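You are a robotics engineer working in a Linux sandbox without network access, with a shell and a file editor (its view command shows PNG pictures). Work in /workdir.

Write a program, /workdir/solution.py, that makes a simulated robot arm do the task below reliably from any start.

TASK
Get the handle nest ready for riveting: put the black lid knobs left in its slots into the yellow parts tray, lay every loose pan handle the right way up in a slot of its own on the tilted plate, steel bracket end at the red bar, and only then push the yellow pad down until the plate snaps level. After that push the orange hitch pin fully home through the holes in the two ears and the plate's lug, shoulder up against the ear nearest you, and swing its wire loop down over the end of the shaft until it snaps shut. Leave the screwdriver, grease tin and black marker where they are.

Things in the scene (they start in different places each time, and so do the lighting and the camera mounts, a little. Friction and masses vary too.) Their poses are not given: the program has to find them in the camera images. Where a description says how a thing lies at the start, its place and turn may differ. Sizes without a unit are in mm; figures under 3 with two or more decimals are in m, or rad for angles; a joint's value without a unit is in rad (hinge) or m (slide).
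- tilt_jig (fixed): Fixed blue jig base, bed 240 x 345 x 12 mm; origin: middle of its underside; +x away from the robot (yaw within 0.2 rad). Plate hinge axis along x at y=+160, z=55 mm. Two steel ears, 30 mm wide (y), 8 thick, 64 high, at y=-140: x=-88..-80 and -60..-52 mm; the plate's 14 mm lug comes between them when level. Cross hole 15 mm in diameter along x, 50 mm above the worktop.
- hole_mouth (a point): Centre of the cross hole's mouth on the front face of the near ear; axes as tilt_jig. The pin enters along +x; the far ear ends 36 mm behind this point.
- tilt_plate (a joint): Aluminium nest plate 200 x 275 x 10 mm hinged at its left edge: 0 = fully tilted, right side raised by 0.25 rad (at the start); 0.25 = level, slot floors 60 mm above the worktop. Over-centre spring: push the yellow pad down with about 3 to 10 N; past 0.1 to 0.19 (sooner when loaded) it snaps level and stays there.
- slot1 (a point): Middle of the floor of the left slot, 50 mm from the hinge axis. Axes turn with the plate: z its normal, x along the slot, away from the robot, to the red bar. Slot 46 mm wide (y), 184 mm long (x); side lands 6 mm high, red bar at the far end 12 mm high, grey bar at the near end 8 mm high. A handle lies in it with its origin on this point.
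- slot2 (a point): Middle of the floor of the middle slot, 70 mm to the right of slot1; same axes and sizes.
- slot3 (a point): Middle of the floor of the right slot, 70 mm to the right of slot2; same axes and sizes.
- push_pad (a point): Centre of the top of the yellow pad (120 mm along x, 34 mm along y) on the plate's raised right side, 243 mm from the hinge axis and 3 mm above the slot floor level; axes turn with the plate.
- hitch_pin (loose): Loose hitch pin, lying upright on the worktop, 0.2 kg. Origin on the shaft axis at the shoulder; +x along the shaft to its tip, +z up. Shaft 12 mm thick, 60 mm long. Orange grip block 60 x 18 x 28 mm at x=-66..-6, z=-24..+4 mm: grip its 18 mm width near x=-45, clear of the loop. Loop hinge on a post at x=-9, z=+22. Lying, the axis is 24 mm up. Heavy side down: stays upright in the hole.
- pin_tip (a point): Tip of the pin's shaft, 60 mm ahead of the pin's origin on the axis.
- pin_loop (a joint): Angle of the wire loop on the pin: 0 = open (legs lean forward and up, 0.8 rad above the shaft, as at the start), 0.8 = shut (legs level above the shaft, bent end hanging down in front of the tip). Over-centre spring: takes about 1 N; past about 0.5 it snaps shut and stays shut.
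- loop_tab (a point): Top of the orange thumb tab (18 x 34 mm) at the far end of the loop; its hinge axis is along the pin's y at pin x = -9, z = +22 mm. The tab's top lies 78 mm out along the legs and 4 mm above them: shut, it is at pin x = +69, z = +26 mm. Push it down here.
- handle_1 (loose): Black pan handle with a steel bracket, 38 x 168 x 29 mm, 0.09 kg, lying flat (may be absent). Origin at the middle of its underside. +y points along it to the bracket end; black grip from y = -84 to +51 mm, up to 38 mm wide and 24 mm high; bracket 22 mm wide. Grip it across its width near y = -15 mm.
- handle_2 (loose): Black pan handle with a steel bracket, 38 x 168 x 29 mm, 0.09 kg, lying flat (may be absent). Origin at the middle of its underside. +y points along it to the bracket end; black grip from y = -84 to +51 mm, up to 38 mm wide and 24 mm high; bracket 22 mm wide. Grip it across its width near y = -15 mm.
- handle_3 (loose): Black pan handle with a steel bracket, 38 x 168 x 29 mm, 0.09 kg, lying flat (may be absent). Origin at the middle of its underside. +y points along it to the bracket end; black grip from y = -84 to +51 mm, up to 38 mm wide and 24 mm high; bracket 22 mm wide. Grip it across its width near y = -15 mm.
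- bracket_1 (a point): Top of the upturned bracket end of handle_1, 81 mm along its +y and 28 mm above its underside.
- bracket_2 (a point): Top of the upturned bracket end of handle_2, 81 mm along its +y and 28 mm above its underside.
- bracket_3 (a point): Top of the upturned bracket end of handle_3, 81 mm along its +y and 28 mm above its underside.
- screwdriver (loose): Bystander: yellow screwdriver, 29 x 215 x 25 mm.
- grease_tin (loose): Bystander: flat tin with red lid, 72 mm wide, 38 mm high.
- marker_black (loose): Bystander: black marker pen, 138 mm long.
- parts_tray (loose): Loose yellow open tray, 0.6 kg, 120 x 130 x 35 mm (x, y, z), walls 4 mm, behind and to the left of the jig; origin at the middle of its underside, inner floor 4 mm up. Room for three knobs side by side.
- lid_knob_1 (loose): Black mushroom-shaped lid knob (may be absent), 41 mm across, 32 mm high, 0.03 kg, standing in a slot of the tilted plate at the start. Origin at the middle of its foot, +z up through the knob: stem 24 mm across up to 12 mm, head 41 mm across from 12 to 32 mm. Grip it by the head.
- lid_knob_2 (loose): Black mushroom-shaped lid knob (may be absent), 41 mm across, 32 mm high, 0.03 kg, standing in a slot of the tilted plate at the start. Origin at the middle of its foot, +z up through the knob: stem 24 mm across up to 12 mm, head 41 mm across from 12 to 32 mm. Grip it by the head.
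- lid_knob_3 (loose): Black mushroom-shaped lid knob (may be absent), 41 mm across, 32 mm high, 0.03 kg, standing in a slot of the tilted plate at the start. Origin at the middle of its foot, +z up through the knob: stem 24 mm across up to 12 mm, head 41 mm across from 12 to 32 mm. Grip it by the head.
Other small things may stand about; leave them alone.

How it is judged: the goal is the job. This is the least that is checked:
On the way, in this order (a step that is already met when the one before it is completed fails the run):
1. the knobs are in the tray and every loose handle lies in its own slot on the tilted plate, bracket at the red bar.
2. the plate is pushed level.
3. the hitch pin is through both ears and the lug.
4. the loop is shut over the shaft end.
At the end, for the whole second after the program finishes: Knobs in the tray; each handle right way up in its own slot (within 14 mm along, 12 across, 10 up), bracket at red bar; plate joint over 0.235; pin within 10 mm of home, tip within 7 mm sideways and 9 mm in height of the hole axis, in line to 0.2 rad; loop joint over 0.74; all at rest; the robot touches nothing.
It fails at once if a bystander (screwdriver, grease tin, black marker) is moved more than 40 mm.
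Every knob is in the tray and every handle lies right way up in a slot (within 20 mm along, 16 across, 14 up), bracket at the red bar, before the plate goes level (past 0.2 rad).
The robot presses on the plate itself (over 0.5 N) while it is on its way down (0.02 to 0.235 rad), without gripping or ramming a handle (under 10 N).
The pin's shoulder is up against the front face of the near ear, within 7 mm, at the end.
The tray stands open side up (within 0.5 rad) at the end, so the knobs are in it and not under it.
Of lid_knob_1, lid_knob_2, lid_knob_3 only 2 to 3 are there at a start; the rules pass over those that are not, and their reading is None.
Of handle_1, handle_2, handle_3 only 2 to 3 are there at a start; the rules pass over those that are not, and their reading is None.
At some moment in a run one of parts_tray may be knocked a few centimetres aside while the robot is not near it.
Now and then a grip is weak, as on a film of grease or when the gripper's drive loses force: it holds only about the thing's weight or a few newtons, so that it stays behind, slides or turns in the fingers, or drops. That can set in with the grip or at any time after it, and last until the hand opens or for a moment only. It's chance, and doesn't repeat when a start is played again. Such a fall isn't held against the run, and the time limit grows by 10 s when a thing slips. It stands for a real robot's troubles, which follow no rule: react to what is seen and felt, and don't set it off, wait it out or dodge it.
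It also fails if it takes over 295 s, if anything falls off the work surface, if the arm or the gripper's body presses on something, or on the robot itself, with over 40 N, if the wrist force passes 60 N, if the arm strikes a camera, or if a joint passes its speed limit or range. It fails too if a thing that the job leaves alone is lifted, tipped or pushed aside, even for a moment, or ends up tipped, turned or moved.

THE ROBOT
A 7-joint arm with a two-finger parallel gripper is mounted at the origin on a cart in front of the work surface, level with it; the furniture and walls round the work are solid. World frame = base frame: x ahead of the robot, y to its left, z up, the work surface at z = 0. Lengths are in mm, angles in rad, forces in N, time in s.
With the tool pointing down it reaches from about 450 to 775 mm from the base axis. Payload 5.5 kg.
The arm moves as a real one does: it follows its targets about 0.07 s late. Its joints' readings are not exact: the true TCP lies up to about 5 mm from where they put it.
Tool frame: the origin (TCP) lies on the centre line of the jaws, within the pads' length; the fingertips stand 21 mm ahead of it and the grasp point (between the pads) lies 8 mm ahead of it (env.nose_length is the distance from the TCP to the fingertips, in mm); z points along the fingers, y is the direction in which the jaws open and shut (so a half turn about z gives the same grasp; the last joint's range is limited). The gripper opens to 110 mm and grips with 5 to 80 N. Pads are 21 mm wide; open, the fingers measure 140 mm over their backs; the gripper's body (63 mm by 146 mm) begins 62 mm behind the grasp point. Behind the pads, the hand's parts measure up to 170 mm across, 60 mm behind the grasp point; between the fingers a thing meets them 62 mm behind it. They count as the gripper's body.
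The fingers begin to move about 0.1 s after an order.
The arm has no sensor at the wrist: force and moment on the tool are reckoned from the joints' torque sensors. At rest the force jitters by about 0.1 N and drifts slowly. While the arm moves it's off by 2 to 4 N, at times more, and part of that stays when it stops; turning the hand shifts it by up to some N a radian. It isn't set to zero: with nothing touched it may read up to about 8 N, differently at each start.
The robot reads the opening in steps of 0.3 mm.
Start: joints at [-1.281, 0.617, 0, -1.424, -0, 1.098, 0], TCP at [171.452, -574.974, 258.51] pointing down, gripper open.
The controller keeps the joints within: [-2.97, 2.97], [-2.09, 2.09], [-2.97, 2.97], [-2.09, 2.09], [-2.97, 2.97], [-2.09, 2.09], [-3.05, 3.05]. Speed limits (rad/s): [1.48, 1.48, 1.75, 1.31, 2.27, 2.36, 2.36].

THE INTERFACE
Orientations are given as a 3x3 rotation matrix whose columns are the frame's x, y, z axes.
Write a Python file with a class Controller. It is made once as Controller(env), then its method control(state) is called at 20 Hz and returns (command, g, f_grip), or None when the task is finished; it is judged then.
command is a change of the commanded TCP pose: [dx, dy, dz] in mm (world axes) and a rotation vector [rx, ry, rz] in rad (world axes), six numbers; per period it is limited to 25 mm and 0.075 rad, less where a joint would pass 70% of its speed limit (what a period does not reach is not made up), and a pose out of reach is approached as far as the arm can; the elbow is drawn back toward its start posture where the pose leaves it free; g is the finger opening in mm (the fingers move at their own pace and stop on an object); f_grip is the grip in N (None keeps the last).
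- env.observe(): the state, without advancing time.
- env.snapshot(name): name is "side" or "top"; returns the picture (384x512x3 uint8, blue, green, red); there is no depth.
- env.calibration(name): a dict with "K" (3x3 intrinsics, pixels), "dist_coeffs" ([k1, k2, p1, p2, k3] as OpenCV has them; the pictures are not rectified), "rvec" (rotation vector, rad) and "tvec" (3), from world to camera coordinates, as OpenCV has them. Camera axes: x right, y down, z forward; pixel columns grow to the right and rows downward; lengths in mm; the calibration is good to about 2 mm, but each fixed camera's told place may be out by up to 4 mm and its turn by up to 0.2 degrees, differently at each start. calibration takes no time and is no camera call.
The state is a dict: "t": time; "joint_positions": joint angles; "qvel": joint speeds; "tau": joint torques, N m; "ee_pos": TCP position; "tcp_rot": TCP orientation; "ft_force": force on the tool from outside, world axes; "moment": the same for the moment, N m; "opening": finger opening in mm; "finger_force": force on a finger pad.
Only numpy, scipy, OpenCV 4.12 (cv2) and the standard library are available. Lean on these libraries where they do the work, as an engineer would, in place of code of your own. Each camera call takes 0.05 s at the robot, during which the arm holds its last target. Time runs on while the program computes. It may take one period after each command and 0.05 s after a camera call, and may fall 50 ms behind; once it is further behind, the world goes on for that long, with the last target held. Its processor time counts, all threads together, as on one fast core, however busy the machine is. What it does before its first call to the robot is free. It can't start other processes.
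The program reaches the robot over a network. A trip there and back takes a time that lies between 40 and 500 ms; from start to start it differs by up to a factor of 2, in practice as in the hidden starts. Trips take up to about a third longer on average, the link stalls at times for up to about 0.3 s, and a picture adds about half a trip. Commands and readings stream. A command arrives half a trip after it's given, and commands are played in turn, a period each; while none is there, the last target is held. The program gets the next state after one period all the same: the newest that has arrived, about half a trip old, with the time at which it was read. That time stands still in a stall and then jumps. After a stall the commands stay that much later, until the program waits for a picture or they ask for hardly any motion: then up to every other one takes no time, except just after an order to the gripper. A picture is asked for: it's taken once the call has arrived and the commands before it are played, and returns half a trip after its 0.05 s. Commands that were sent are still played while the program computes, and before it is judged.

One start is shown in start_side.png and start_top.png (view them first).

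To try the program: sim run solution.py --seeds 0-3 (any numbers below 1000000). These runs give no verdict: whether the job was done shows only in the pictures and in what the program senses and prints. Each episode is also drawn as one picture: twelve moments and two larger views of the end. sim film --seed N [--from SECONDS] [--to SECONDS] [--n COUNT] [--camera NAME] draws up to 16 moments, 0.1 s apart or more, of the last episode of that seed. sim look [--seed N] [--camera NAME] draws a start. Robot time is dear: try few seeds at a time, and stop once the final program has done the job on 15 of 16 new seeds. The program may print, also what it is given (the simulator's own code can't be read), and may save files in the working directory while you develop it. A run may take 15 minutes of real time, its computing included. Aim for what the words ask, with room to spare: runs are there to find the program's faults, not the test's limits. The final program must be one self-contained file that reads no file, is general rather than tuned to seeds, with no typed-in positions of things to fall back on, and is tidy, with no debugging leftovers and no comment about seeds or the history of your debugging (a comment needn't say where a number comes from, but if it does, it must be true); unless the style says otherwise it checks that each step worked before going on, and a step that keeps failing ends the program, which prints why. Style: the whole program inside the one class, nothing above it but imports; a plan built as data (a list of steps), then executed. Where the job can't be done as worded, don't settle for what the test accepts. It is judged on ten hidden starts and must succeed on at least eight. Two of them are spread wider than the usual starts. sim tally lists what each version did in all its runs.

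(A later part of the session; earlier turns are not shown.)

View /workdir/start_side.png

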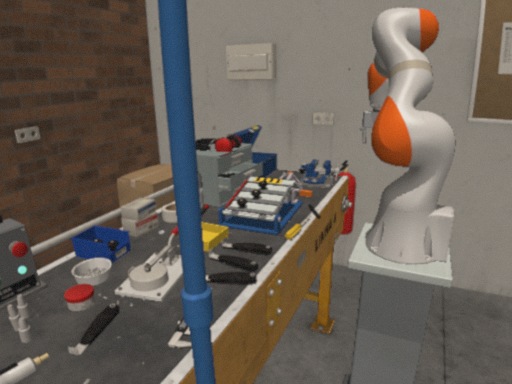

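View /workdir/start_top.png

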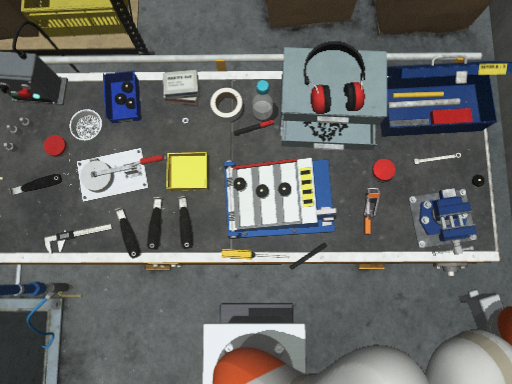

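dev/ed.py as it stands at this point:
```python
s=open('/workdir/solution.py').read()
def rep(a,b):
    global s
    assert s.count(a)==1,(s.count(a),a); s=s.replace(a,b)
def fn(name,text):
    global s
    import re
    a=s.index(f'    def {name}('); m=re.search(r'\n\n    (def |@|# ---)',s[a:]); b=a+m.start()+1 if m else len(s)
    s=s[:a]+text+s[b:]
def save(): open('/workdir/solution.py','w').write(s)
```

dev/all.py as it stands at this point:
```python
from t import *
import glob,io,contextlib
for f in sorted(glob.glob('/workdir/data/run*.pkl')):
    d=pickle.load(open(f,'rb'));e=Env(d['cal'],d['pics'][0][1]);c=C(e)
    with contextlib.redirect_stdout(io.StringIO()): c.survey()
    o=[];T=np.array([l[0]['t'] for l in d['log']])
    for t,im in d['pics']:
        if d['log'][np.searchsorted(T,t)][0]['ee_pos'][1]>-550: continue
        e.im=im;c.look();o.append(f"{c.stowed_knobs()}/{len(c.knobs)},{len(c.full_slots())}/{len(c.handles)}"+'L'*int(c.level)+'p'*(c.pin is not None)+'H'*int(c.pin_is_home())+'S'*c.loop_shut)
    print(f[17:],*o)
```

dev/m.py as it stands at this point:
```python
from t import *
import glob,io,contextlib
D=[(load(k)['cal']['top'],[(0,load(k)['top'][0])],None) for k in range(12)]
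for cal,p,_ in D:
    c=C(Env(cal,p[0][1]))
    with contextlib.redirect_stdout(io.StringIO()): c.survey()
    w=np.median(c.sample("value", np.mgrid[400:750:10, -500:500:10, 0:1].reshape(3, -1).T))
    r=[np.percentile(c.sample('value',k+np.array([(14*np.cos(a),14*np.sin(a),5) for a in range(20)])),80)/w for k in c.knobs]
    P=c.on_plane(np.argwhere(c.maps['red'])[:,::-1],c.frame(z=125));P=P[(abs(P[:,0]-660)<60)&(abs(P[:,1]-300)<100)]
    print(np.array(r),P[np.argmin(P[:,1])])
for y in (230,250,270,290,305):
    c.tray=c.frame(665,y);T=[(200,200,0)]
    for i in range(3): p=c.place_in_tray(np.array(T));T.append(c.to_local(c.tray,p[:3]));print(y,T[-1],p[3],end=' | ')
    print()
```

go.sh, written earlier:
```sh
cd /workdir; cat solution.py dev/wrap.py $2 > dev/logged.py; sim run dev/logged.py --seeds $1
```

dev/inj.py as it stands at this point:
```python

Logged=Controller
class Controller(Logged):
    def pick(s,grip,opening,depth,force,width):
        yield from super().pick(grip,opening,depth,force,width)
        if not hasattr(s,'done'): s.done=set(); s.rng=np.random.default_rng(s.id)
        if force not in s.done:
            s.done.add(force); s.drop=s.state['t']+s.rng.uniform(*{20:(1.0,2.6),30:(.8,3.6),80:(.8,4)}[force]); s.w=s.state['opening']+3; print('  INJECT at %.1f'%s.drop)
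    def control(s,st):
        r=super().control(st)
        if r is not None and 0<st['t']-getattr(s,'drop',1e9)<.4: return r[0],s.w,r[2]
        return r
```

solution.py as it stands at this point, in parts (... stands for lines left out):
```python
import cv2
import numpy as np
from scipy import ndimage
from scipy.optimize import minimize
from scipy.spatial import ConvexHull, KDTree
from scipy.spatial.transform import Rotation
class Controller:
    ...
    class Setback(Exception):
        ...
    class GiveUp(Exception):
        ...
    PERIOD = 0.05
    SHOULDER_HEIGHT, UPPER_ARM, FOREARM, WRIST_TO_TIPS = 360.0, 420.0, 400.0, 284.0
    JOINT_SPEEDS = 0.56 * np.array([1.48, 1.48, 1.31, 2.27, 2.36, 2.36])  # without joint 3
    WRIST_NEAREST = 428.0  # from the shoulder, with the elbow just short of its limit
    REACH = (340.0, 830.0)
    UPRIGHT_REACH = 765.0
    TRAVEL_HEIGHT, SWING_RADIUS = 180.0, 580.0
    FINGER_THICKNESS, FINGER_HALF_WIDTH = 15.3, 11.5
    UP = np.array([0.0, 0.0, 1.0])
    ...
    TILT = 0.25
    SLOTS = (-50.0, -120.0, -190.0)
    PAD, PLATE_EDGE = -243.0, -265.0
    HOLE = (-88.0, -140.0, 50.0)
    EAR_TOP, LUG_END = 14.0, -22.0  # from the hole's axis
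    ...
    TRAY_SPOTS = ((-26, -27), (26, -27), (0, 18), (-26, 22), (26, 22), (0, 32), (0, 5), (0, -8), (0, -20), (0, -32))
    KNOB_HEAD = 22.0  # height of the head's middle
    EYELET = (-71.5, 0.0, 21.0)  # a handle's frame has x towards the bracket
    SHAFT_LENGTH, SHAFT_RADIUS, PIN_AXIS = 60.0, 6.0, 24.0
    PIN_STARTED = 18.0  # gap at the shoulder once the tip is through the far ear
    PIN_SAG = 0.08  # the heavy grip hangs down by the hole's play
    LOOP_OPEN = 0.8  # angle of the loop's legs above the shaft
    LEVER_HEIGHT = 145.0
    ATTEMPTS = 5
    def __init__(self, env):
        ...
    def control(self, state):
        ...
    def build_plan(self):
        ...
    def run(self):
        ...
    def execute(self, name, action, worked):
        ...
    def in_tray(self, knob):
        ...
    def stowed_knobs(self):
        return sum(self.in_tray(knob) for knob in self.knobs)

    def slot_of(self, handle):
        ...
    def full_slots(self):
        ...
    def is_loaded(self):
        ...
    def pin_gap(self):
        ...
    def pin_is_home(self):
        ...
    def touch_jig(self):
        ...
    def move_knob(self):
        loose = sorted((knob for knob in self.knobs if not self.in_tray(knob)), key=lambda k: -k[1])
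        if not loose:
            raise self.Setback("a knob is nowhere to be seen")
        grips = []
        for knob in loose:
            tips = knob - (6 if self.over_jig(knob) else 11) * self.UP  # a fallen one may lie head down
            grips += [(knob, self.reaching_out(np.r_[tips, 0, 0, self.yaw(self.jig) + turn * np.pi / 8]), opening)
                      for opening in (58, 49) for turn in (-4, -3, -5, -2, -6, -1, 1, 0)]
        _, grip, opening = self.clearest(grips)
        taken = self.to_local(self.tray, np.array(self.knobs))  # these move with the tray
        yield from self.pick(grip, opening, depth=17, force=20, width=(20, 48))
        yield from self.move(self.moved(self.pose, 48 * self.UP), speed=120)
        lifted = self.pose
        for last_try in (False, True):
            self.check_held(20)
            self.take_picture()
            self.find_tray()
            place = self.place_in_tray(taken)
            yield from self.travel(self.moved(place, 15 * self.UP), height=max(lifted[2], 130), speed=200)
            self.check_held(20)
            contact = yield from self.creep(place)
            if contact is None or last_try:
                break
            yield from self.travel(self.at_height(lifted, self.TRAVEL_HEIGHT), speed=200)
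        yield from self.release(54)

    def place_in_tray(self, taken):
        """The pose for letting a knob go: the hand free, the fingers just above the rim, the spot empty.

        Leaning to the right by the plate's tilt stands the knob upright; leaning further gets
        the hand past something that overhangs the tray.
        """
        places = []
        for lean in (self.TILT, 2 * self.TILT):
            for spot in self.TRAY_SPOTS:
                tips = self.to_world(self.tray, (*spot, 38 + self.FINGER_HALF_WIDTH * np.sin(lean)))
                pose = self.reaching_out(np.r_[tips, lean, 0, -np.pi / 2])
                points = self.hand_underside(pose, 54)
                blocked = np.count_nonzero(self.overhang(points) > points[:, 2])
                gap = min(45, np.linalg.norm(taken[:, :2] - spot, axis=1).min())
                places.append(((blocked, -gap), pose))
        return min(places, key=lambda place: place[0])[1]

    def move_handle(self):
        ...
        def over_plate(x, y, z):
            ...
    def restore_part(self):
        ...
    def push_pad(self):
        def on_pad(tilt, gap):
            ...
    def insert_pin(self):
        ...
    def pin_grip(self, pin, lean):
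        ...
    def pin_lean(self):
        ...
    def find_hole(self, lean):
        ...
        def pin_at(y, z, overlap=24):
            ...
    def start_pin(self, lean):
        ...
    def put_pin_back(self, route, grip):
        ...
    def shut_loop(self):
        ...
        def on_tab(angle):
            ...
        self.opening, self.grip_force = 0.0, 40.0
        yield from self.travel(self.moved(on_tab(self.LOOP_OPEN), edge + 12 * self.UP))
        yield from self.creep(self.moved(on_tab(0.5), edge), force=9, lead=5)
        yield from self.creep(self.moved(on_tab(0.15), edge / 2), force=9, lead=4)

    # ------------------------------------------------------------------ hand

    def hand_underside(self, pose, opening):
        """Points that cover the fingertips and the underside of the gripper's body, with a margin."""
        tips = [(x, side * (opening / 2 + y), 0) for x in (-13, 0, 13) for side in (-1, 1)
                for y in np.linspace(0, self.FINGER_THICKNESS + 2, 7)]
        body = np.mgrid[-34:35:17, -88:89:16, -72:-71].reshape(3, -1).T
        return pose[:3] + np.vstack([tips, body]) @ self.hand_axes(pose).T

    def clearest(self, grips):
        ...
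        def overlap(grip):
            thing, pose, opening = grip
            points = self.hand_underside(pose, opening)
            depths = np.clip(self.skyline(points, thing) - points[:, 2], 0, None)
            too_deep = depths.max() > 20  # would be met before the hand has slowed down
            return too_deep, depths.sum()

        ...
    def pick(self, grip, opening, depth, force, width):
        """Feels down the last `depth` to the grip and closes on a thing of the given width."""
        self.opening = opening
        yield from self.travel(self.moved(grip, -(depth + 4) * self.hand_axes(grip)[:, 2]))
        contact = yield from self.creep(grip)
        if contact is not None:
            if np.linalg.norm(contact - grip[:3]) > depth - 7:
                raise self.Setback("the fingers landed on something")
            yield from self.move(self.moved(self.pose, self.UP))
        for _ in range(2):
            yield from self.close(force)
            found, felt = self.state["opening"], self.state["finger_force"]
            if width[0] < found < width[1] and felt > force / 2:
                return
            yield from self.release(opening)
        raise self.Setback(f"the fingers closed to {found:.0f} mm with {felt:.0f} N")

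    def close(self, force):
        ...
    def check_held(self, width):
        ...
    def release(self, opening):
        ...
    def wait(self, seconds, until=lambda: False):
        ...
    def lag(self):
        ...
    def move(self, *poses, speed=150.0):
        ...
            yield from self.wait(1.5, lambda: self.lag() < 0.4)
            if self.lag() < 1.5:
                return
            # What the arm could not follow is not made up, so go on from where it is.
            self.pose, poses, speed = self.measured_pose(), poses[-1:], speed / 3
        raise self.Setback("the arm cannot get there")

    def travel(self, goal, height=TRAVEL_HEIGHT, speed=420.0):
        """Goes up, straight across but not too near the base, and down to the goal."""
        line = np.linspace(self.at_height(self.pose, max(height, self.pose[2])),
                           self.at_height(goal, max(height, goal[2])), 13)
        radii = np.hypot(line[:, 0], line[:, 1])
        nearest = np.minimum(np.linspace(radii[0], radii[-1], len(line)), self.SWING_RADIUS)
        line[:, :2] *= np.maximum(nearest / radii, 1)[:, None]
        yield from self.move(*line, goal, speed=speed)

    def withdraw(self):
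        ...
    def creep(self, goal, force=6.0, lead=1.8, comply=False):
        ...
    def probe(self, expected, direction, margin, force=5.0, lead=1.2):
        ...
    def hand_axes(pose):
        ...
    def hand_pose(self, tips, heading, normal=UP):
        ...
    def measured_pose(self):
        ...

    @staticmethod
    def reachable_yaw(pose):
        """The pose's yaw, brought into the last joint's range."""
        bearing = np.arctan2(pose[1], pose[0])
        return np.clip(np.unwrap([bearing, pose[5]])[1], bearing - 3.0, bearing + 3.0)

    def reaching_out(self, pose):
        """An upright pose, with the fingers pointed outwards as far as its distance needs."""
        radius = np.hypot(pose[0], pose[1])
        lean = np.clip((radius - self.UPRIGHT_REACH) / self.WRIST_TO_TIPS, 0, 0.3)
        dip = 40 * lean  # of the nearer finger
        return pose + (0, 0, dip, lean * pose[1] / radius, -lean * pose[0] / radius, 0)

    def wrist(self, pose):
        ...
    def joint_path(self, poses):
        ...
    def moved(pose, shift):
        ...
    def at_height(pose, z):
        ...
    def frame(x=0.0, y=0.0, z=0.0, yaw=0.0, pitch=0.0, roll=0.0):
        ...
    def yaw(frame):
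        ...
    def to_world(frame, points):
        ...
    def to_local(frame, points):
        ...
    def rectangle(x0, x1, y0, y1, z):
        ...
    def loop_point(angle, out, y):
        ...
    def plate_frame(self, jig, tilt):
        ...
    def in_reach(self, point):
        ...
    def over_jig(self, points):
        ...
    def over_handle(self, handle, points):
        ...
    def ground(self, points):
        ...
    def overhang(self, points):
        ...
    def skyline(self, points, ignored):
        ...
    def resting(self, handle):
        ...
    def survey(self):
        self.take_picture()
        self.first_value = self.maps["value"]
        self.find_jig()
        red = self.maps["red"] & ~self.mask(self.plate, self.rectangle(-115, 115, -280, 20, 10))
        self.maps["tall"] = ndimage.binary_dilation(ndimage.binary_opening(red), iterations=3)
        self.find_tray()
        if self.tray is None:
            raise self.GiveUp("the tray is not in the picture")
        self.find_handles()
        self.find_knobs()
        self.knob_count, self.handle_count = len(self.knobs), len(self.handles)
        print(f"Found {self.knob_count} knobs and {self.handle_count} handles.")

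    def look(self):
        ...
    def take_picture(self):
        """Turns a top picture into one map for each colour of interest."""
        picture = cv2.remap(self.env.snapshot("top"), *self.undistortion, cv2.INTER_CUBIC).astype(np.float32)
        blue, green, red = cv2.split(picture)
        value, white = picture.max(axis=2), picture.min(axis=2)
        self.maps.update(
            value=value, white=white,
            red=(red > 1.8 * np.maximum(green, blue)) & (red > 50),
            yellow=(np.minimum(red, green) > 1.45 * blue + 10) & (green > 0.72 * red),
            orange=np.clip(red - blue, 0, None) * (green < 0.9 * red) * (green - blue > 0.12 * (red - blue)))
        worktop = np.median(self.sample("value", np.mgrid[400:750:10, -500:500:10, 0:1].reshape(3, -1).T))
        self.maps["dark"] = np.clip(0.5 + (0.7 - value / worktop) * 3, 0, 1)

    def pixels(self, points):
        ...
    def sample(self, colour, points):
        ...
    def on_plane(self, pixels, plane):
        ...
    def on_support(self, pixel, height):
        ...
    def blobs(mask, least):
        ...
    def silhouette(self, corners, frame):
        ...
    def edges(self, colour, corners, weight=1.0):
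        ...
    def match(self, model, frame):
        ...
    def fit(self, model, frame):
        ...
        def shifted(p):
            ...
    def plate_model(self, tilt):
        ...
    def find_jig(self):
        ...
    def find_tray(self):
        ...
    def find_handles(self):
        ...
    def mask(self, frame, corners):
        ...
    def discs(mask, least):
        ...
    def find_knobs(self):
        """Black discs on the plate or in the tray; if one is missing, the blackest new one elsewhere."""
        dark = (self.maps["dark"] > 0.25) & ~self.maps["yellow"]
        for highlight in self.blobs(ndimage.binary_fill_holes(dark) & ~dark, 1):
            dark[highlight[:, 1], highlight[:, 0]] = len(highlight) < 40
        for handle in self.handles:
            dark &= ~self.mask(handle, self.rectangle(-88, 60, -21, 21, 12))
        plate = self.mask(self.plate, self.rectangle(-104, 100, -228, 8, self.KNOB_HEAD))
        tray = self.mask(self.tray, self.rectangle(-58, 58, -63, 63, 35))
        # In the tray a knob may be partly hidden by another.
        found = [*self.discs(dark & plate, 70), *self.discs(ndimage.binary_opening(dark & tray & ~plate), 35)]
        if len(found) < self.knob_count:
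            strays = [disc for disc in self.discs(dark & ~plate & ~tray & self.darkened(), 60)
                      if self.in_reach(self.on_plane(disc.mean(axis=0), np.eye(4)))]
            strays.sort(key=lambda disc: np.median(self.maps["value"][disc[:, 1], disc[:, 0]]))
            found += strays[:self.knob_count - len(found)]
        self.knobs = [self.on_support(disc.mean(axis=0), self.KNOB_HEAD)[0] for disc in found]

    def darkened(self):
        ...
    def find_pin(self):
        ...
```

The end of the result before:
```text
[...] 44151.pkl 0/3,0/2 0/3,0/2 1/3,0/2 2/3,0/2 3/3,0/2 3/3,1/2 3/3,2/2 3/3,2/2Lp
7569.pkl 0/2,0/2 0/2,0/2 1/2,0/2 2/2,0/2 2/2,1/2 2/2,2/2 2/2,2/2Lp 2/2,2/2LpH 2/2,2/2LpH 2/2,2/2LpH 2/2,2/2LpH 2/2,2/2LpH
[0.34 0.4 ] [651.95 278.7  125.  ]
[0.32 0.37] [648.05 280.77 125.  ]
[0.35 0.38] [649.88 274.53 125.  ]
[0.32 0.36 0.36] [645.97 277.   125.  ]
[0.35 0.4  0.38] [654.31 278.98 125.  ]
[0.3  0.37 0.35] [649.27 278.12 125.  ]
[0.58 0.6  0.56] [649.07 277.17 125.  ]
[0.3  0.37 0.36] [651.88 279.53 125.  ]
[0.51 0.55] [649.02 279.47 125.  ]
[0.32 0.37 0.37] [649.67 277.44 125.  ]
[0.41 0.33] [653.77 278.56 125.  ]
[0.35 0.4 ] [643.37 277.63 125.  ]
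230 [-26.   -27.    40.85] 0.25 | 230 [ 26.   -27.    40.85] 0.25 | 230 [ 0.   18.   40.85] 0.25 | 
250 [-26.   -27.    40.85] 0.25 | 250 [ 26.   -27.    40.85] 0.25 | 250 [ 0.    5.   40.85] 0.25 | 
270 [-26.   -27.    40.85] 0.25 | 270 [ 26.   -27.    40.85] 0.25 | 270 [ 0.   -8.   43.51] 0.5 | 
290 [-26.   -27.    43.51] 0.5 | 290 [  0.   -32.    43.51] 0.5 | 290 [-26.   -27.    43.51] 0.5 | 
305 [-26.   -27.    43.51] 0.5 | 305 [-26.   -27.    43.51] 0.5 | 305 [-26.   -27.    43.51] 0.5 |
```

```bash
cd /workdir/dev; python3 - <<'E'
from ed import *
rep('''        worktop = np.median(self.sample("value", np.mgrid[400:750:10, -500:500:10, 0:1].reshape(3, -1).T))
        self.maps["dark"] = np.clip(0.5 + (0.7 - value / worktop) * 3, 0, 1)
''','''
    def find_parts(self):
        """Black is judged against the worktop; on the bright plate it may be paler, as in glare."""
        worktop = np.median(self.sample("value", np.mgrid[400:750:10, -500:500:10, 0:1].reshape(3, -1).T))
        limit = np.where(self.mask(self.plate, self.rectangle(-100, 100, -228, 0, 10)), 0.85, 0.74)
        self.maps["dark"] = np.clip(0.5 + 4 * (limit - self.maps["value"] / worktop), 0, 1)
        self.find_tray()
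        if self.tray is None:
            raise self.GiveUp("the tray is not in the picture")
        self.find_handles()
        self.find_knobs()
''')
rep('''iterations=3)
        self.find_tray()
        if self.tray is None:
            raise self.GiveUp("the tray is not in the picture")
        self.find_handles()
        self.find_knobs()
''','''iterations=3)
        self.find_parts()
''')
rep('''        self.find_tray()
        self.find_handles()
        self.find_knobs()
        if self.level''','''        self.find_parts()
        if self.level''')
rep('(self.maps["dark"] > 0.25) &','(self.maps["dark"] > 0.5) &')
rep('''        return sum(self.in_tray(knob) for knob in self.knobs)''','''        stowed = sum(self.in_tray(knob) for knob in self.knobs)
        return min(stowed, self.knob_count - (len(self.knobs) - stowed))''')
rep('''            yield from self.travel(self.moved(place, 15 * self.UP), height=max(lifted[2], 130), speed=200)
''','''            entry = self.backed(place, 55)
            yield from self.travel(entry, self.backed(place, 15), height=max(lifted[2], 130), speed=200)
''')
rep('''            yield from self.travel(self.at_height(lifted, self.TRAVEL_HEIGHT), speed=200)
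        yield from self.release(54)
''','''            yield from self.move(entry)
            yield from self.travel(self.at_height(lifted, self.TRAVEL_HEIGHT), speed=200)
        yield from self.release(54)
        yield from self.move(entry, speed=250)
''')
rep('def travel(self, goal, height','def travel(self, goal, *onward, height')
rep('and down to the goal."""','down to the goal and on from there."""')
rep('self.move(*line, goal, speed','self.move(*line, goal, *onward, speed')
rep('self.moved(grip, -(depth + 4) * self.hand_axes(grip)[:, 2])','self.backed(grip, depth + 4)')
rep('''    def reaching_out(self, pose):
        """An upright pose, with''','''    def backed(self, pose, distance):
        """The pose drawn back along the fingers."""
        return self.moved(pose, -distance * self.hand_axes(pose)[:, 2])

    def reaching_out(self, pose):
        """The pose with''')
rep('''                points = self.hand_underside(pose, 54)
''','''                points = tips + self.BODY_UNDERSIDE @ self.hand_axes(pose).T
''')
fn('hand_underside','')
rep('''            points = self.hand_underside(pose, opening)
''','''            tips = [(x, side * (opening / 2 + y), 0) for x in (-13, 0, 13) for side in (-1, 1)
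                    for y in np.linspace(0, self.FINGER_THICKNESS + 2, 7)]
            points = pose[:3] + np.vstack([tips, self.BODY_UNDERSIDE]) @ self.hand_axes(pose).T
''')
rep('hand\n\n\n','hand\n\n')
rep('''    UP = np''','''    BODY_UNDERSIDE = np.mgrid[-34:35:17, -88:89:16, -72:-71].reshape(3, -1).T  # from the fingertips
    UP = np''')
save()
E
python3 all.py; python3 m.py | tail -5; python3 t.py | grep Found | tr -d 'a-zA-Z\n'
python3 - <<'E'
s=open('inj.py').read()
s=s.replace("30:(.8,3.6)","30:(900,901)").replace("        if r is not None and 0<","""        if getattr(s,'drop',0)>800 and s.to_local(s.jig,s.pose[:3])[1]<150+s.id%60: s.drop=st['t']-.001; print('  INJECT',150+s.id%60)
        if r is not None and 0<""")
open('inj.py','w').write(s)
E
bash go.sh 6,8,10,11 dev/inj.py | grep -v 'probe'
```

```text
seed 6: stopped at 0.27 s: the program stopped with an error, or used up its computing time (0.27 s)
  peaks (forces smoothed over 0.04 s; joint_speed as a share of its limit): {'wrist_N': 0.02, 'joint_speed': 0.0}
  printed:
    Traceback (most recent call last):
      File "/workdir/dev/logged.py", line 963, in control
        r=super().control(st)
      File "/workdir/dev/logged.py", line 933, in control
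        try: r=super().control(st)
               ~~~~~~~~~~~~~~~^^^^
      File "/workdir/dev/logged.py", line 76, in control
        pose = next(self.job, None)
      File "/workdir/dev/logged.py", line 103, in run
        self.survey()
        ~~~~~~~~~~~^^
      File "/workdir/dev/logged.py", line 672, in survey
        red = self.maps["red"] & ~self.mask(self.plate, self.rectangle(-115, 115, -280, 20, 10))
                                  ~~~~~~~~~^^^^^^^^^^^^^^^^^^^^^^^^^^^^^^^^^^^^^^^^^^^^^^^^^^^^^
      File "/workdir/dev/logged.py", line 857, in mask
        return cv2.fillConvexPoly(np.zeros(self.maps["dark"].shape, np.uint8), outline, 1) > 0
                                           ~~~~~~~~~^^^^^^^^
    KeyError: 'dark'
    id 16445
seed 8: stopped at 0.27 s: the program stopped with an error, or used up its computing time (0.27 s)
  peaks (forces smoothed over 0.04 s; joint_speed as a share of its limit): {'wrist_N': 0.02, 'joint_speed': 0.0}
  printed:
    Traceback (most recent call last):
      File "/workdir/dev/logged.py", line 963, in control
        r=super().control(st)
      File "/workdir/dev/logged.py", line 933, in control
        try: r=super().control(st)
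               ~~~~~~~~~~~~~~~^^^^
      File "/workdir/dev/logged.py", line 76, in control
        pose = next(self.job, None)
      File "/workdir/dev/logged.py", line 103, in run
        self.survey()
        ~~~~~~~~~~~^^
      File "/workdir/dev/logged.py", line 672, in survey
        red = self.maps["red"] & ~self.mask(self.plate, self.rectangle(-115, 115, -280, 20, 10))
                                  ~~~~~~~~~^^^^^^^^^^^^^^^^^^^^^^^^^^^^^^^^^^^^^^^^^^^^^^^^^^^^^
      File "/workdir/dev/logged.py", line 857, in mask
        return cv2.fillConvexPoly(np.zeros(self.maps["dark"].shape, np.uint8), outline, 1) > 0
                                           ~~~~~~~~~^^^^^^^^
    KeyError: 'dark'
    id 32203
seed 10: stopped at 0.22 s: the program stopped with an error, or used up its computing time (0.22 s)
  peaks (forces smoothed over 0.04 s; joint_speed as a share of its limit): {'wrist_N': 0.02, 'joint_speed': 0.0}
  printed:
    Traceback (most recent call last):
      File "/workdir/dev/logged.py", line 963, in control
        r=super().control(st)
      File "/workdir/dev/logged.py", line 933, in control
        try: r=super().control(st)
               ~~~~~~~~~~~~~~~^^^^
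      File "/workdir/dev/logged.py", line 76, in control
        pose = next(self.job, None)
      File "/workdir/dev/logged.py", line 103, in run
        self.survey()
        ~~~~~~~~~~~^^
      File "/workdir/dev/logged.py", line 672, in survey
        red = self.maps["red"] & ~self.mask(self.plate, self.rectangle(-115, 115, -280, 20, 10))
                                  ~~~~~~~~~^^^^^^^^^^^^^^^^^^^^^^^^^^^^^^^^^^^^^^^^^^^^^^^^^^^^^
      File "/workdir/dev/logged.py", line 857, in mask
        return cv2.fillConvexPoly(np.zeros(self.maps["dark"].shape, np.uint8), outline, 1) > 0
                                           ~~~~~~~~~^^^^^^^^
    KeyError: 'dark'
    id 24310
seed 11: stopped at 0.28 s: the program stopped with an error, or used up its computing time (0.28 s)
  peaks (forces smoothed over 0.04 s; joint_speed as a share of its limit): {'wrist_N': 0.02, 'joint_speed': 0.0}
  printed:
    Traceback (most recent call last):
      File "/workdir/dev/logged.py", line 963, in control
        r=super().control(st)
      File "/workdir/dev/logged.py", line 933, in control
        try: r=super().control(st)
               ~~~~~~~~~~~~~~~^^^^
      File "/workdir/dev/logged.py", line 76, in control
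        pose = next(self.job, None)
      File "/workdir/dev/logged.py", line 103, in run
        self.survey()
        ~~~~~~~~~~~^^
      File "/workdir/dev/logged.py", line 672, in survey
        red = self.maps["red"] & ~self.mask(self.plate, self.rectangle(-115, 115, -280, 20, 10))
                                  ~~~~~~~~~^^^^^^^^^^^^^^^^^^^^^^^^^^^^^^^^^^^^^^^^^^^^^^^^^^^^^
      File "/workdir/dev/logged.py", line 857, in mask
        return cv2.fillConvexPoly(np.zeros(self.maps["dark"].shape, np.uint8), outline, 1) > 0
                                           ~~~~~~~~~^^^^^^^^
    KeyError: 'dark'
    id 40468
4 run
Traceback (most recent call last):
  File "/workdir/dev/all.py", line 5, in <module>
    with contextlib.redirect_stdout(io.StringIO()): c.survey()
                                                    ~~~~~~~~^^
  File "/workdir/solution.py", line 672, in survey
    red = self.maps["red"] & ~self.mask(self.plate, self.rectangle(-115, 115, -280, 20, 10))
                              ~~~~~~~~~^^^^^^^^^^^^^^^^^^^^^^^^^^^^^^^^^^^^^^^^^^^^^^^^^^^^^
  File "/workdir/solution.py", line 857, in mask
    return cv2.fillConvexPoly(np.zeros(self.maps["dark"].shape, np.uint8), outline, 1) > 0
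                                       ~~~~~~~~~^^^^^^^^
KeyError: 'dark'
Traceback (most recent call last):
  File "/workdir/dev/m.py", line 6, in <module>
    with contextlib.redirect_stdout(io.StringIO()): c.survey()
                                                    ~~~~~~~~^^
  File "/workdir/solution.py", line 672, in survey
    red = self.maps["red"] & ~self.mask(self.plate, self.rectangle(-115, 115, -280, 20, 10))
                              ~~~~~~~~~^^^^^^^^^^^^^^^^^^^^^^^^^^^^^^^^^^^^^^^^^^^^^^^^^^^^^
  File "/workdir/solution.py", line 857, in mask
    return cv2.fillConvexPoly(np.zeros(self.maps["dark"].shape, np.uint8), outline, 1) > 0
                                       ~~~~~~~~~^^^^^^^^
KeyError: 'dark'
Traceback (most recent call last):
  File "/workdir/dev/t.py", line 22, in <module>
    d=load(k);c=C(Env(d['cal']['top'],d['top'][0]));t=time.process_time();c.survey();t1=time.process_time();c.look();c.find_pin()
                                                                          ~~~~~~~~^^
  File "/workdir/solution.py", line 672, in survey
    red = self.maps["red"] & ~self.mask(self.plate, self.rectangle(-115, 115, -280, 20, 10))
                              ~~~~~~~~~^^^^^^^^^^^^^^^^^^^^^^^^^^^^^^^^^^^^^^^^^^^^^^^^^^^^^
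  File "/workdir/solution.py", line 857, in mask
    return cv2.fillConvexPoly(np.zeros(self.maps["dark"].shape, np.uint8), outline, 1) > 0
                                       ~~~~~~~~~^^^^^^^^
KeyError: 'dark'
```

```bash
cd /workdir/dev; sed -i 's/self.maps\["dark"\].shape/self.maps["value"].shape/' ../solution.py; set -o pipefail; python3 all.py && python3 m.py | tail -5 && python3 t.py | grep Found | tr -d 'a-zA-Z\n' && bash go.sh 6,8,10,11 dev/inj.py | grep -v 'probe'
```

```text
16445.pkl 0/3,0/3
17006.pkl 0/3,0/2 0/3,0/2 0/3,0/2 1/3,0/2 2/3,0/2 3/3,0/2 3/3,1/2 3/3,2/2 3/3,2/2Lp 3/3,2/2Lp 3/3,2/2LpH 3/3,2/2LpHS
20366.pkl 0/2,0/3 0/2,0/3 1/2,0/3 2/2,0/3 2/2,1/3 2/2,2/3 2/2,3/3 2/2,3/3Lp
22277.pkl 0/3,0/2 0/3,0/2 1/3,0/2 2/3,0/2 3/3,0/2 3/3,1/2 3/3,2/2 3/3,2/2Lp
24310.pkl 0/2,0/2
29474.pkl 0/2,0/2 0/2,0/2 0/2,0/2 1/2,0/2 2/2,0/2 2/2,0/2 2/2,1/2 2/2,2/2 2/2,2/2Lp 2/2,2/2Lp 2/2,2/2LpH 2/2,2/2LpHS
29976.pkl 0/3,0/2 0/3,0/2 1/3,0/2 2/3,0/2 3/3,0/2 3/3,1/2 3/3,2/2 3/3,2/2Lp 3/3,2/2Lp 3/3,2/2LpH 3/3,2/2LpHS
32203.pkl 0/3,0/2
38323.pkl 0/2,0/2 0/2,0/2 1/2,0/2 2/2,0/2 2/2,1/2 2/2,2/2 2/2,2/2Lp 2/2,2/2LpH 2/2,2/2LpH 2/2,2/2LpH 2/2,2/2LpH 2/2,2/2LpH
40468.pkl 0/2,0/3
44151.pkl 0/3,0/2 0/3,0/2 1/3,0/2 2/3,0/2 3/3,0/2 3/3,1/2 3/3,2/2 3/3,2/2Lp
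7569.pkl 0/2,0/2 0/2,0/2 1/2,0/2 2/2,0/2 2/2,1/2 2/2,2/2 2/2,2/2Lp 2/2,2/2LpH 2/2,2/2LpH 2/2,2/2LpH 2/2,2/2LpH 2/2,2/2LpH
230 [-26.   -27.    40.85] 0.25 | 230 [ 26.   -27.    40.85] 0.25 | 230 [ 0.   18.   40.85] 0.25 | 
250 [-26.   -27.    40.85] 0.25 | 250 [ 26.   -27.    40.85] 0.25 | 250 [ 0.   18.   43.51] 0.5 | 
270 [-26.   -27.    40.85] 0.25 | 270 [ 26.   -27.    40.85] 0.25 | 270 [ 0.    5.   43.51] 0.5 | 
290 [-26.   -27.    43.51] 0.5 | 290 [ 26.   -27.    43.51] 0.5 | 290 [  0.   -20.    43.51] 0.5 | 
305 [  0.   -32.    43.51] 0.5 | 305 [  0.   -32.    43.51] 0.5 | 305 [  0.   -32.    43.51] 0.5 | 
 2   2 . 2   2 . 2   3 . 3   2 . 3   2 . 3   2 . 3   3 . 3   2 . 2   2 . 3   2 . 2   2 . 2   3 .seed 6: ran (257.82 s, 1.98 s of it while the program computed)
  peaks (forces smoothed over 0.04 s; joint_speed as a share of its limit): {'wrist_N': 16.87, 'joint_speed': 0.56}
  printed:
    id 16445
    Found 3 knobs and 3 handles.
      2.8+5.7 creep [ 573. -194.  107.] [ -0.35 -15.4    0.03] F [-1.13 -6.95 -0.84]
      11.2+3.3 creep [469. -40.  79.] [-17.31   0.4   -0.04] F [-5.94  0.08  6.53]
      16.7+2.8 creep [459. -12.  84.] [ 0.04 -0.03  7.27] F [-3.37 -0.23 14.97]
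      28.8 grip 37.1 20.0
      INJECT at 30.5
    35.4 tray [651. 252.] K [[-130.0, -355.0], [-135.0, -287.0], [-121.0, -111.0]] H [[-111.0, 217.4, 0.16], [-134.1, 309.0, 0.32], [-109.4, 105.8, 0.16]] False False
    35 s, knob 1 into the tray: it slipped out of the fingers.
      45.3 grip 35.7 18.7
    57.5 tray [651. 252.] K [[-130.0, -355.0], [-134.0, -287.0], [-37.0, -0.0]] H [[-121.5, 104.2, 0.13], [-111.1, 217.4, 0.16], [-134.1, 309.0, 0.32]] False False
      65.3 grip 38.2 20.0
    76.9 tray [651. 252.] K [[-129.0, -355.0], [27.0, -28.0], [-37.0, -0.0]] H [[-121.4, 104.2, 0.13], [-111.0, 217.4, 0.16], [-134.1, 309.0, 0.32]] False False
      84.1 grip 38.2 20.0
    96.0 tray [651. 252.] K [[26.0, 24.0], [28.0, -28.0], [-37.0, -0.0]] H [[-121.5, 104.1, 0.13], [-111.0, 217.4, 0.16], [-134.2, 309.0, 0.32]] False False
      105.1 grip 35.1 30.0
      INJECT at 1005.2
      INJECT 155
    112.1 tray [651. 252.] K [[26.0, 24.0], [27.0, -28.0], [-37.0, -0.0]] H [[-6.8, 113.7, -0.02], [-111.0, 217.5, 0.16], [-134.1, 309.0, 0.32]] False False
    112 s, handle 1 into a slot: it slipped out of the fingers.
      121.8 grip 35.1 30.0
    132.4 tray [651. 252.] K [[26.0, 24.0], [28.0, -28.0], [-37.0, -0.0]] H [[-111.1, 217.4, 0.16], [-134.2, 309.0, 0.32], [2.7, -180.5, 0.04]] False False
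      142.6 grip 35.4 29.9
    154.4 tray [651. 252.] K [[26.0, 24.0], [28.0, -28.0], [-37.0, -0.0]] H [[-134.1, 308.9, 0.32], [2.7, -180.6, 0.04], [3.9, -111.0, 0.02]] False False
      163.7 grip 35.4 30.0
    175.5 tray [651. 252.] K [[26.0, 24.0], [28.0, -28.0], [-37.0, -0.0]] H [[3.9, -110.9, 0.02], [2.6, -180.5, 0.04], [3.7, -40.6, 0.03]] False False
      178.2+4.0 creep [ 564. -178.   68.] None F [-1.99 -0.83  6.69]
    184.6 tray [651. 252.] K [[26.0, 24.0], [28.0, -28.0], [-37.0, -0.0]] H [[3.8, -110.4, 0.03], [2.9, -181.5, 0.03], [2.8, -40.9, 0.03]] True (array([ -29.57, -187.22,  -26.  ]), False)
      193.7 grip 17.7 79.9
      INJECT at 197.3
      197.9+1.5 creep [ 420. -231.   32.] [-42.67   1.11  -0.13] F [-9.87 -0.62 -1.18]
      200.6+1.6 creep [ 402. -231.   57.] [-24.26   0.69  -0.14] F [-9.86 -1.43  1.11]
      205.7+5.1 creep [ 404. -412.    6.] [-0.08  0.01 16.6 ] F [-0.4   1.98  9.67]
    213.3 tray [651. 252.] K [[26.0, 24.0], [28.0, -28.0], [-37.0, -0.0]] H [[2.9, -181.5, 0.03], [3.7, -110.4, 0.03], [2.9, -40.9, 0.03]] True (array([ -34.27, -192.83,  -26.  ]), False)
    213 s, push the pin home: the pin has turned in the fingers.
      223.1 grip 17.7 79.9
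      227.3+9.3 creep [ 420. -231.   32.] None F [0.17 0.07 3.68]
      236.6+5.3 creep [ 446. -232.   32.] [-3.24  0.18 -0.2 ] F [-14.4   -1.96   6.12]
    244.9 tray [651. 252.] K [[26.0, 24.0], [28.0, -28.0], [-37.0, -0.0]] H [[3.9, -110.5, 0.03], [2.9, -181.5, 0.03], [2.9, -40.9, 0.03]] True (array([ 0.58,  2.14, -1.34]), False)
    255.8 tray [651. 252.] K [[27.0, -28.0], [26.0, 24.0], [-38.0, -0.0]] H [[2.9, -181.6, 0.03], [3.9, -110.4, 0.03], [2.8, -40.9, 0.03]] True (array([ 0.5 ,  0.33, -1.32]), True)
    Done.
seed 8: ran (147.6 s, 1.87 s of it while the program computed)
  peaks (forces smoothed over 0.04 s; joint_speed as a share of its limit): {'wrist_N': 38.86, 'joint_speed': 0.56}
  printed:
    id 32203
    Found 3 knobs and 2 handles.
      2.7+5.3 creep [ 573. -194.  107.] [  1.14 -15.22   0.03] F [ 1.09 -6.48 -0.35]
      10.8+3.9 creep [454. -50.  79.] [-15.78  -1.18  -0.04] F [-8.41 -0.79  7.41]
      16.6+2.5 creep [443. -23.  84.] [ 0.04 -0.02  7.28] F [-3.31 -1.49 14.01]
      28.7 grip 37.1 20.0
      INJECT at 30.5
    35.6 tray [665. 269.] K [[-129.0, -376.0], [-144.0, -309.0], [-113.0, 78.0]] H [[-53.8, 303.7, 0.18], [-81.1, 175.2, -0.33]] False False
    36 s, knob 1 into the tray: it slipped out of the fingers.
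      39.7+4.8 creep [554. 349.  11.] [-0.01  0.01  2.13] F [-5.66 -3.   21.85]
      45.7 grip 37.1 20.0
    57.7 tray [665. 269.] K [[-129.0, -376.0], [-144.0, -309.0], [-15.0, 23.0]] H [[-53.8, 303.1, 0.18], [-81.2, 175.2, -0.33]] False False
      65.8 grip 38.2 20.0
    76.5 tray [665. 269.] K [[-129.0, -376.0], [-14.0, 22.0], [-7.0, -34.0]] H [[-81.1, 175.2, -0.33], [-53.8, 303.2, 0.18]] False False
      83.8 grip 37.1 20.0
      88.0+2.4 creep [690. 241.  41.] [ 0.09 -0.69  3.29] F [-1.36  0.28 12.18]
      97.5+2.3 creep [690. 241.  41.] [ 0.09 -0.7   3.35] F [-1.61 -1.2  10.98]
    104.3 tray [665. 269.] K [[-14.0, 22.0], [30.0, -46.0], [-14.0, -32.0]] H [[-53.8, 303.1, 0.18], [-81.2, 175.2, -0.33]] False False
      113.0 grip 35.1 29.9
      INJECT at 1013.4
      INJECT 193
    120.3 tray [665. 269.] K [[-14.0, 22.0], [30.0, -46.0], [-14.0, -32.0]] H [[-53.9, 303.1, 0.18]] False False
    120 s, handle 1 into a slot: it slipped out of the fingers.
      130.8 grip 35.1 30.0
    142.2 tray [665. 269.] K [[-14.0, 22.0], [30.0, -46.0], [-14.0, -32.0]] H [[3.1, -110.6, 0.02]] False False
    143.0 tray [665. 269.] K [[-14.0, 22.0], [30.0, -46.0], [-14.0, -32.0]] H [[3.1, -110.7, 0.02]] False False
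    143 s, handle 2 into a slot: a handle is nowhere to be seen lying right way up.
    143.7 tray [665. 269.] K [[-14.0, 22.0], [30.0, -46.0], [-14.0, -32.0]] H [[3.1, -110.7, 0.02]] False False
    144 s, handle 2 into a slot: a handle is nowhere to be seen lying right way up.
    144.4 tray [665. 269.] K [[-14.0, 22.0], [31.0, -45.0], [-14.0, -32.0]] H [[3.1, -110.7, 0.02]] False False
    144 s, handle 2 into a slot: a handle is nowhere to be seen lying right way up.
    145.1 tray [665. 269.] K [[-14.0, 22.0], [30.0, -46.0], [-14.0, -32.0]] H [[3.2, -110.7, 0.02]] False False
    145 s, handle 2 into a slot: a handle is nowhere to be seen lying right way up.
    145.8 tray [665. 269.] K [[-14.0, 22.0], [31.0, -46.0], [-14.0, -32.0]] H [[3.1, -110.7, 0.02]] False False
    146 s, handle 2 into a slot: a handle is nowhere to be seen lying right way up.
    Stopped: 'handle 2 into a slot' failed 5 times.
seed 10: ran (84.3 s, 0.81 s of it while the program computed)
  peaks (forces smoothed over 0.04 s; joint_speed as a share of its limit): {'wrist_N': 16.72, 'joint_speed': 0.56}
  printed:
    id 24310
    Found 2 knobs and 2 handles.
      2.5+3.2 creep [ 571. -223.  107.] [ -1.48 -18.96   0.03] F [-1.34 -5.82 -1.41]
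      8.5+3.3 creep [476. -63.  79.] [-16.07   1.24  -0.03] F [-10.51   0.19   7.83]
      13.8+2.4 creep [468. -39.  84.] [ 0.04 -0.03  7.24] F [-3.99 -0.83 13.76]
      23.1 grip 37.4 18.4
      INJECT at 25.1
    29.3 tray [672. 177.] K [[-167.0, -295.0], [8.0, 7.0]] H [[-117.0, 223.2, 0.1], [-142.7, 126.3, -0.08]] False False
      31.9+3.4 creep [ 525. -129.  120.] None F [-3.39 -0.04  0.88]
      36.1 grip 38.2 20.0
    46.7 tray [672. 177.] K [[7.0, 7.0], [-29.0, -29.0]] H [[-117.0, 223.2, 0.1], [-142.7, 126.2, -0.08]] False False
      54.6 grip 35.1 30.0
      INJECT at 955.0
      INJECT 160
    61.1 tray [699. 232.] K [[-33.0, -38.0], [5.0, -3.0]] H [[-117.0, 223.2, 0.1]] False False
    61 s, handle 1 into a slot: it slipped out of the fingers.
      69.0 grip 35.1 30.0
    79.7 tray [699. 232.] K [[-33.0, -39.0], [5.0, -3.0]] H [[2.9, -110.7, 0.03]] False False
    80.3 tray [699. 232.] K [[-33.0, -39.0], [5.0, -3.0]] H [[2.9, -110.7, 0.03]] False False
    80 s, handle 2 into a slot: a handle is nowhere to be seen lying right way up.
    80.9 tray [699. 232.] K [[-32.0, -39.0], [5.0, -3.0]] H [[2.8, -110.6, 0.03]] False False
    81 s, handle 2 into a slot: a handle is nowhere to be seen lying right way up.
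    81.5 tray [699. 232.] K [[-33.0, -39.0], [5.0, -3.0]] H [[2.9, -110.5, 0.03]] False False
    81 s, handle 2 into a slot: a handle is nowhere to be seen lying right way up.
    82.0 tray [699. 232.] K [[-32.0, -39.0], [5.0, -3.0]] H [[2.8, -110.6, 0.03]] False False
    82 s, handle 2 into a slot: a handle is nowhere to be seen lying right way up.
    82.6 tray [699. 232.] K [[-33.0, -39.0], [5.0, -3.0]] H [[2.9, -110.5, 0.03]] False False
    83 s, handle 2 into a slot: a handle is nowhere to be seen lying right way up.
    Stopped: 'handle 2 into a slot' failed 5 times.
seed 11: ran (180.17 s, 1.53 s of it while the program computed)
  peaks (forces smoothed over 0.04 s; joint_speed as a share of its limit): {'wrist_N': 16.41, 'joint_speed': 0.56}
  printed:
    id 40468
    Found 2 knobs and 3 handles.
      2.5+5.4 creep [ 534. -274.  107.] [ -1.5  -13.93   0.04] F [-1.39 -6.1  -1.78]
      10.6+5.1 creep [ 444. -111.   79.] [-10.48   1.12  -0.03] F [-10.03   0.19   9.63]
      17.6+2.9 creep [443. -82.  84.] [ 0.04 -0.04  7.29] F [-2.87 -1.05  8.78]
      28.5 grip 38.2 20.0
      INJECT at 29.7
    36.2 tray [635. 258.] K [[-51.0, -445.0], [-58.0, -213.0]] H [[-103.6, 331.3, -0.07], [-158.1, 411.0, 0.28], [-120.7, 228.1, 0.23]] False False
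    36 s, knob 1 into the tray: it slipped out of the fingers.
      44.4 grip 36.8 19.1
    55.4 tray [635. 258.] K [[-51.0, -445.0], [-34.0, -14.0]] H [[-103.5, 331.3, -0.07], [-158.1, 411.0, 0.27], [-120.7, 228.2, 0.23]] False False
      62.8 grip 38.2 20.0
    74.7 tray [635. 258.] K [[20.0, -27.0], [-34.0, -14.0]] H [[-103.7, 331.3, -0.07], [-158.1, 411.1, 0.27], [-120.6, 228.1, 0.22]] False False
      83.6 grip 35.1 30.0
      INJECT at 984.0
      INJECT 178
    91.0 tray [635. 258.] K [[-34.0, -14.0], [20.0, -26.0]] H [[-10.7, 123.4, -0.14], [-103.6, 331.3, -0.07], [-158.1, 411.1, 0.27]] False False
    91 s, handle 1 into a slot: it slipped out of the fingers.
      100.6 grip 35.1 30.0
    111.2 tray [635. 258.] K [[-34.0, -14.0], [20.0, -26.0]] H [[3.0, -182.0, 0.01], [-103.6, 331.3, -0.07], [-158.1, 411.0, 0.28]] False False
      120.6 grip 35.4 30.0
    132.1 tray [635. 258.] K [[20.0, -27.0], [-34.0, -14.0]] H [[3.1, -179.6, 0.03], [4.2, -112.6, -0.02], [-158.1, 411.0, 0.28]] False False
      141.8 grip 35.4 15.5
    154.7 tray [635. 258.] K [[-34.0, -14.0], [20.0, -26.0]] H [[2.0, -39.9, 0.02], [3.1, -179.6, 0.03], [4.2, -112.2, -0.01]] False False
      157.2+5.6 creep [ 526. -257.   68.] None F [-2.89 -2.17  6.05]
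    165.0 tray [635. 258.] K [[-34.0, -14.0], [20.0, -26.0]] H [[2.1, -181.7, 0.05], [1.9, -40.2, 0.03], [4.1, -112.8, -0.01]] True (array([  49.24, -106.1 ,  -26.  ]), False)
      172.9 grip 17.7 79.9
      INJECT at 175.2
    178.2 tray [635. 258.] K [[20.0, -27.0], [-34.0, -14.0]] H [[2.2, -181.7, 0.05], [1.9, -40.1, 0.03], [4.1, -112.7, -0.01]] True False
    178 s, push the pin home: it slipped out of the fingers.
    Stopped: the pin is nowhere to be seen standing upright.
seed 6 drawn, picture: /workdir/pics/film_33_6.png
seed 8 drawn, picture: /workdir/pics/film_33_8.png
seed 10 drawn, picture: /workdir/pics/film_33_10.png
seed 11 drawn, picture: /workdir/pics/film_33_11.png
4 run
```

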